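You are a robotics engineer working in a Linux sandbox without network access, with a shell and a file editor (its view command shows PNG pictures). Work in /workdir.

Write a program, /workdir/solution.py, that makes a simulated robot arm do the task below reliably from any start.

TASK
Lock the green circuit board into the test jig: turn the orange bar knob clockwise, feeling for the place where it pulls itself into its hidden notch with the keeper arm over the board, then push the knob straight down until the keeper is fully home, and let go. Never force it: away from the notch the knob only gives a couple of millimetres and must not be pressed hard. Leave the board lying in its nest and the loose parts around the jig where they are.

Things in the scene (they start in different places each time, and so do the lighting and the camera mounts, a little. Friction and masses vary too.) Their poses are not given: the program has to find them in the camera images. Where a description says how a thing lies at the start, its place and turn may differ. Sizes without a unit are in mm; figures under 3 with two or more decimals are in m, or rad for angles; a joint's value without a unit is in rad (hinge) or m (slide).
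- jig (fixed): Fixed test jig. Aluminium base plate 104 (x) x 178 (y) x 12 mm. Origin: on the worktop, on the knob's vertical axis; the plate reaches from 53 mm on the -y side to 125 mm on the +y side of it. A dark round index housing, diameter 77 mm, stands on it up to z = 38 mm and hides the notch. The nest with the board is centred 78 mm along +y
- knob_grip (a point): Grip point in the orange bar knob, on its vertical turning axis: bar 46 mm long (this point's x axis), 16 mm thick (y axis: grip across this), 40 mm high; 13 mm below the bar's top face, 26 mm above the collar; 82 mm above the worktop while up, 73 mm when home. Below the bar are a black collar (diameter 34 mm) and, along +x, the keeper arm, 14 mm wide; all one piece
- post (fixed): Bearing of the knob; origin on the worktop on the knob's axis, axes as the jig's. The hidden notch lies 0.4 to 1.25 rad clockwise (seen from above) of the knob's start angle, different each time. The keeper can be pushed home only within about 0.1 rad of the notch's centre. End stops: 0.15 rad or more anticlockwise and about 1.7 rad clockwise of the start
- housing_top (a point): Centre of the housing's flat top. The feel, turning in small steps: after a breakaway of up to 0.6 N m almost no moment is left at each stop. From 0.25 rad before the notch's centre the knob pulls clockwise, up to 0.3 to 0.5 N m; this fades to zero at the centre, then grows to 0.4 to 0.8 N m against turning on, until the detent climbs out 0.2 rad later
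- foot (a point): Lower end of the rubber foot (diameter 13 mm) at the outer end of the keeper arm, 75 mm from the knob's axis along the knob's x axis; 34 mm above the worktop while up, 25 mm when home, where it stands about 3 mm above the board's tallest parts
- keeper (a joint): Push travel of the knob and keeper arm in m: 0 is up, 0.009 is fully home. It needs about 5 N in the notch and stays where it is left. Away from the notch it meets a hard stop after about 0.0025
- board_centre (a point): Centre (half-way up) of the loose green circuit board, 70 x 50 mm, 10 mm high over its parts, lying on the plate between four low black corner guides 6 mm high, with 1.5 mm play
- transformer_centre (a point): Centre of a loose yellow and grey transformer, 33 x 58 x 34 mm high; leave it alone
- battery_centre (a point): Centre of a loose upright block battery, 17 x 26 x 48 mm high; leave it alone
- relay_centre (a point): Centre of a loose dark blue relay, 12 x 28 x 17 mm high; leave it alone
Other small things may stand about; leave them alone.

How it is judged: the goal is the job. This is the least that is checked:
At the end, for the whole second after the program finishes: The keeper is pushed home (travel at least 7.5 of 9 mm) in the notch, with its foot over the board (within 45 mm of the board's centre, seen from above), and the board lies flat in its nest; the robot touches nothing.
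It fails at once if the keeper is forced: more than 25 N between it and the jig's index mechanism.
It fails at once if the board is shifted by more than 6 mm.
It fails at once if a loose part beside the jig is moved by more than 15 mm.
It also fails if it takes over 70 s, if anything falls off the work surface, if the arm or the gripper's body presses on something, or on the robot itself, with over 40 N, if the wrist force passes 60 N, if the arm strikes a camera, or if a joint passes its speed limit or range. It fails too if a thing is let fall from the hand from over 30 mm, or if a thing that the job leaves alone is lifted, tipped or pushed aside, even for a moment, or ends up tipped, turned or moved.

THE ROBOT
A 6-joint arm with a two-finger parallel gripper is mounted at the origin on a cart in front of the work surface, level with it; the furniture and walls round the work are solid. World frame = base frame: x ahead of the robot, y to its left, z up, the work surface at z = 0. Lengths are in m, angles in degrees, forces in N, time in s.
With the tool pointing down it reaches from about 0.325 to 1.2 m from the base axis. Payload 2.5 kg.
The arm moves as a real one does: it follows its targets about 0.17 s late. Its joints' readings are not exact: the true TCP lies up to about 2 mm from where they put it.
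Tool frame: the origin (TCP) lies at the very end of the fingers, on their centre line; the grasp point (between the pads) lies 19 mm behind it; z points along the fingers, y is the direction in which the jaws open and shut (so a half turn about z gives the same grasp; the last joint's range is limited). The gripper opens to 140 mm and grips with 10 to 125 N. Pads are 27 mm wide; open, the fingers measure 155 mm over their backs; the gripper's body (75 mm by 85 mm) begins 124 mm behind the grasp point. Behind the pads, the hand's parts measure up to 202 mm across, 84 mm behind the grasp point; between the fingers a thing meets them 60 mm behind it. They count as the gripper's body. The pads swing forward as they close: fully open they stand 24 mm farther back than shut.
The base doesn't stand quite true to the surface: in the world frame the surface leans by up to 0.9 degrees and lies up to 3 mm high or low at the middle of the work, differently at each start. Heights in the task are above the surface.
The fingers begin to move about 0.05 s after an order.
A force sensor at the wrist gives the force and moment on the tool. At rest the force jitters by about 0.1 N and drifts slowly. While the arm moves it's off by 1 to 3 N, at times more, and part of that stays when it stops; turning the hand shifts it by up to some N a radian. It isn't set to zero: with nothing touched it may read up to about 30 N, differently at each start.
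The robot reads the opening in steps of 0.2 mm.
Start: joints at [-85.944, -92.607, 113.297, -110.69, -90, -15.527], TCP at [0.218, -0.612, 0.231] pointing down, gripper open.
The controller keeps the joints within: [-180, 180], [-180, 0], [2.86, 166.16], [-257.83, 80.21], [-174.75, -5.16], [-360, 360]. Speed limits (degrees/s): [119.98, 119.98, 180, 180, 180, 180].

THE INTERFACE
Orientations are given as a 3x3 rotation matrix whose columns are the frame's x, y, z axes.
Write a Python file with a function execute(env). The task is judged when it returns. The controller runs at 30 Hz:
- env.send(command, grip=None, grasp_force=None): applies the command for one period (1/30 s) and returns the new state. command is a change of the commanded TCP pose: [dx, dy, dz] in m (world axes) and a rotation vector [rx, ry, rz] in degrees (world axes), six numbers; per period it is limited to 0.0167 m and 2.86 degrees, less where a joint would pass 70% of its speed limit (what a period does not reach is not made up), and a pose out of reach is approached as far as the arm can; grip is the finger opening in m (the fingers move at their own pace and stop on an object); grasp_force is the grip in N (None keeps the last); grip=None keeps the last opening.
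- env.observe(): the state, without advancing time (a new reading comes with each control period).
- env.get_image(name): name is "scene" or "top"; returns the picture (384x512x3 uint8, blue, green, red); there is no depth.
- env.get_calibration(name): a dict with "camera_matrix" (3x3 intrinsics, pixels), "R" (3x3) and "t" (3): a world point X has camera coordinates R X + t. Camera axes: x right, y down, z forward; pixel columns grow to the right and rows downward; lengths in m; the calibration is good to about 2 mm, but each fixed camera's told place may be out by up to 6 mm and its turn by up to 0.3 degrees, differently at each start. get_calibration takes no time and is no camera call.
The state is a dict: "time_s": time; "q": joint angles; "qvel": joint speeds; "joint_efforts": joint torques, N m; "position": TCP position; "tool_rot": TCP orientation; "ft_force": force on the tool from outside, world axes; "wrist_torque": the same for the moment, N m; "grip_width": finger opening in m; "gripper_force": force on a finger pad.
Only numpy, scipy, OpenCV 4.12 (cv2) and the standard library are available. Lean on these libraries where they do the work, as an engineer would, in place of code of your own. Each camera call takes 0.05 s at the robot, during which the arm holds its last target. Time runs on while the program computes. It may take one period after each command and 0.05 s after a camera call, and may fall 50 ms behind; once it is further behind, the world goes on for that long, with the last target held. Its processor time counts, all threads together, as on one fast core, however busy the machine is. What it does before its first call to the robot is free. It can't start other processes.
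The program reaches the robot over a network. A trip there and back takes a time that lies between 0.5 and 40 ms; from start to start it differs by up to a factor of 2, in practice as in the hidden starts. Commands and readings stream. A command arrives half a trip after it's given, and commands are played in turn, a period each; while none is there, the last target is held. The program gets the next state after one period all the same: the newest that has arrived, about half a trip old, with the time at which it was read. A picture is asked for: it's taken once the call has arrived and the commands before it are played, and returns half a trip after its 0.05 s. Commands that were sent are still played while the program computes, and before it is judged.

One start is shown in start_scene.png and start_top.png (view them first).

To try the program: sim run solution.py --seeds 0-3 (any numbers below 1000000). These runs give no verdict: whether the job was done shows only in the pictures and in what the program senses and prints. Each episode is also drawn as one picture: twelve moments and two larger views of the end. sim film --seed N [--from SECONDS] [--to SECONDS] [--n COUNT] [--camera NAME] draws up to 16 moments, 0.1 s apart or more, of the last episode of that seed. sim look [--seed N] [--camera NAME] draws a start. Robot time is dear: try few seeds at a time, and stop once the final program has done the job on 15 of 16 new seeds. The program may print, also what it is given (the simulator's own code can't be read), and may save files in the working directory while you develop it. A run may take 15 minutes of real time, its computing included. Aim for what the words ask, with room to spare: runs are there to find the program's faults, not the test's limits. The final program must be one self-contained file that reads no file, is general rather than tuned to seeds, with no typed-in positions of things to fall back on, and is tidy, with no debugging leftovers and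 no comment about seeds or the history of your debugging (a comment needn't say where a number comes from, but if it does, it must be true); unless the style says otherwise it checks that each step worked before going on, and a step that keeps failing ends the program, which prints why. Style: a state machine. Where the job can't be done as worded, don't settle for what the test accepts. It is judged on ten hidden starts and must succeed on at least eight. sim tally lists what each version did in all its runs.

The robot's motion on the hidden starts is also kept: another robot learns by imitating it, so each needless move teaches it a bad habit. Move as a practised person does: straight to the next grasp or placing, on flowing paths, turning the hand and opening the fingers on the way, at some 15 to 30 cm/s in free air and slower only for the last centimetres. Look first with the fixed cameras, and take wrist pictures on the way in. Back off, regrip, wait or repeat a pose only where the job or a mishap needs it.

View /workdir/start_scene.png

View /workdir/start_top.png

```bash
cd /workdir; ls -la; sim --help; sim run --help; sim look --help; sim film --help
```

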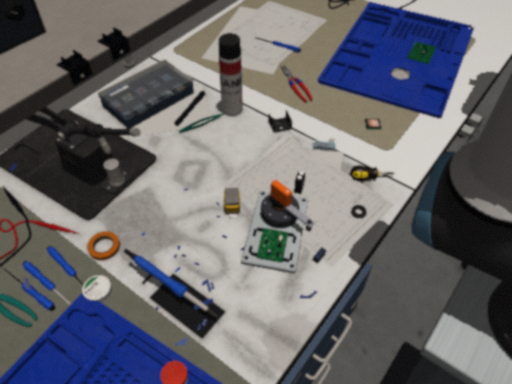

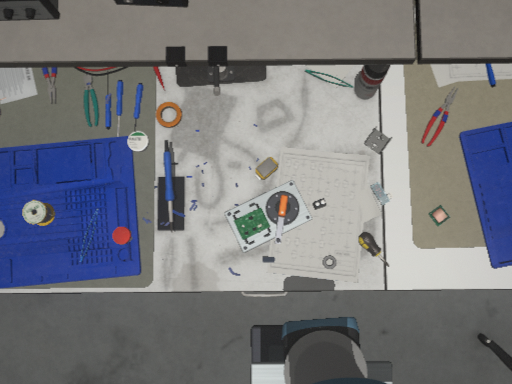

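```text
total 568
drwxr-xr-x  3 agent agent   4096 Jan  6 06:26 .
drwxr-xr-x 23 root  root    4096 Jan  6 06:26 ..
drwxr-xr-x  2 agent agent   4096 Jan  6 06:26 pics
-rw-r--r--  1 agent agent 307277 Jan  1  1970 start_scene.png
-rw-r--r--  1 agent agent 255752 Jan  1  1970 start_top.png
usage: sim [-h] {run,look,film,tally} ...

positional arguments:
  {run,look,film,tally}

options:
  -h, --help            show this help message and exit
usage: sim run [-h] [--seeds SEEDS] [--film] program

positional arguments:
  program

options:
  -h, --help     show this help message and exit
  --seeds SEEDS
  --film
usage: sim look [-h] [--seed SEED] [--camera CAMERA]

options:
  -h, --help       show this help message and exit
  --seed SEED
  --camera CAMERA
usage: sim film [-h] [--seed SEED] [--from START] [--to STOP] [--n N]
                [--camera CAMERA]

options:
  -h, --help       show this help message and exit
  --seed SEED
  --from START
  --to STOP
  --n N
  --camera CAMERA
```

```bash
cd /workdir; mkdir -p data; cat > cap.py <<'E'
import numpy as np, cv2, pickle, time
def execute(env):
    s=env.observe()
    d={'s':s}
    for n in ('scene','top'):
        d[n]=env.get_image(n); d[n+'_c']=env.get_calibration(n)
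    import os
    k=len(os.listdir('data'))
    pickle.dump(d,open('data/%03d.pkl'%k,'wb'))
    print(k, s if k==0 else '', d['scene_c'], d['top_c'])
E
sim look --seed 1; sim look --seed 2 --camera top; ls pics; sim run cap.py --seeds 0-1; ls data; sim tally; nproc; python3 -c "import cv2,scipy;print(cv2.__version__,scipy.__version__)"
```

```text
picture: /workdir/pics/look_1.png
picture: /workdir/pics/look_2.png
look_1.png
look_2.png
seed 0: ran (1.46 s)
  peaks (forces smoothed over 0.04 s; joint_speed as a share of its limit): {'wrist_N': 0.06, 'joint_speed': 0.0}
  printed:
    1  {'camera_matrix': array([[469.05430917,   0.        , 256.00801877],
           [  0.        , 469.05430917, 195.09442357],
           [  0.        ,   0.        ,   1.        ]]), 'R': array([[-0.83411899, -0.55118595, -0.02096567],
           [-0.41276444,  0.64895414, -0.63912756],
           [ 0.36588389, -0.52445455, -0.76881493]]), 't': array([0.47373308, 0.19490819, 0.79224357])} {'camera_matrix': array([[602.01437802,   0.        , 267.93319008],
           [  0.        , 602.01437802, 195.33534641],
           [  0.        ,   0.        ,   1.        ]]), 'R': array([[ 0.00264947, -0.99997608, -0.00638919],
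           [-0.99268056, -0.0018586 , -0.12075531],
           [ 0.12074055,  0.00666236, -0.99266174]]), 't': array([0.12549227, 0.54111935, 1.32894967])}
seed 1: ran (1.48 s)
  peaks (forces smoothed over 0.04 s; joint_speed as a share of its limit): {'wrist_N': 0.03, 'joint_speed': 0.0}
  printed:
    0 {'time_s': 0.0, 'q': array([ -85.94341384,  -92.60650148,  113.29694017, -110.69070012,
            -89.99984562,  -15.526451  ]), 'qvel': array([-0.01686491,  0.02411931, -0.10654181,  0.01167229,  0.05863072,
            0.05920935]), 'joint_efforts': array([ 5.31549890e-01, -4.01250637e+01, -4.46948410e+01, -4.27928790e+00,
            3.96325908e-02,  1.95428218e-02]), 'position': array([ 0.21787031, -0.61241867,  0.23120535]), 'tool_rot': array([[ 3.35172652e-01, -9.42156724e-01,  3.01047061e-06],
           [-9.42156724e-01, -3.35172652e-01, -4.36073903e-06],
           [ 5.11752702e-06, -1.37473466e-06, -1.00000000e+00]]), 'ft_force': array([ 1.15140565, -7.16276084, -3.27208227]), 'wrist_torque': array([0.02565037, 0.00188695, 0.0165357 ]), 'gripper_force': 0.0, 'grip_width': 0.13991900000000002} {'camera_matrix': array([[469.05430917,   0.        , 256.00801877],
           [  0.        , 469.05430917, 195.09442357],
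           [  0.        ,   0.        ,   1.        ]]), 'R': array([[-0.79530426, -0.60617754,  0.00631838],
           [-0.46930065,  0.60905748, -0.63937929],
           [ 0.38372911, -0.5114663 , -0.76886553]]), 't': array([0.5117901 , 0.22380216, 0.78476971])} {'camera_matrix': array([[602.01437802,   0.        , 267.93319008],
           [  0.        , 602.01437802, 195.33534641],
           [  0.        ,   0.        ,   1.        ]]), 'R': array([[-0.01916485, -0.99979924,  0.00584772],
           [-0.99626832,  0.01860421, -0.08428116],
           [ 0.08415545, -0.00744114, -0.99642485]]), 't': array([0.11908695, 0.50549616, 1.34254035])}
2 run
000.pkl
001.pkl
version 1, cap.py: 2 runs, on seeds 0-1; peak wrist force 0 N, highest fall 0 mm, largest shift of a thing to be left alone 0 mm
The program as it stands hasn't run.
4
4.12.0 1.16.1
```

```bash
cd /workdir; cat > cap.py <<'E'
import numpy as np, cv2, pickle, time, os
def execute(env):
    d={'s':env.observe()}
    for n in ('scene','top'):
        d[n]=env.get_image(n); d[n+'_c']=env.get_calibration(n)
    pickle.dump(d,open('data/%d.pkl'%int(d['top'].astype(np.int64).sum()),'wb'))
    print(int(d['top'].astype(np.int64).sum()))
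E
rm data/*; sim run cap.py --seeds 0-11 | grep -E "seed|^ +[0-9]+" > map.txt; python3 - <<'E'
import re,os
t=open('map.txt').read()
for s,n in re.findall(r'seed (\d+):.*\n\s+(\d+)',t): os.rename(f'data/{n}.pkl',f'data/s{int(s):03d}.pkl')
E
cat > mont.py <<'E'
import pickle,glob,cv2,numpy as np
for cam in ('top','scene'):
    T=[]
    for f in sorted(glob.glob('data/s*.pkl'))[:12]:
        d=pickle.load(open(f,'rb')); im=d['top']
        hsv=cv2.cvtColor(im,cv2.COLOR_BGR2HSV)
        c=d[cam+'_c']; p=c['camera_matrix']@(c['R']@np.array([.54,.08,.03])+c['t']); u,v=(p[:2]/p[2]).astype(int)
        T.append(cv2.resize(d[cam][v-75:v+75,u-75:u+75],None,fx=3,fy=3,interpolation=cv2.INTER_CUBIC))
    cv2.imwrite(f'pics/m_{cam}.png',np.vstack([np.hstack(T[i:i+4]) for i in (0,4,8)]))
E
python3 mont.py; ls data
```

View /workdir/pics/m_top.png

View /workdir/pics/m_scene.png

View /workdir/pics/look_1.png

```text
s000.pkl
s001.pkl
s002.pkl
s003.pkl
s004.pkl
s005.pkl
s006.pkl
s007.pkl
s008.pkl
s009.pkl
s010.pkl
s011.pkl
```

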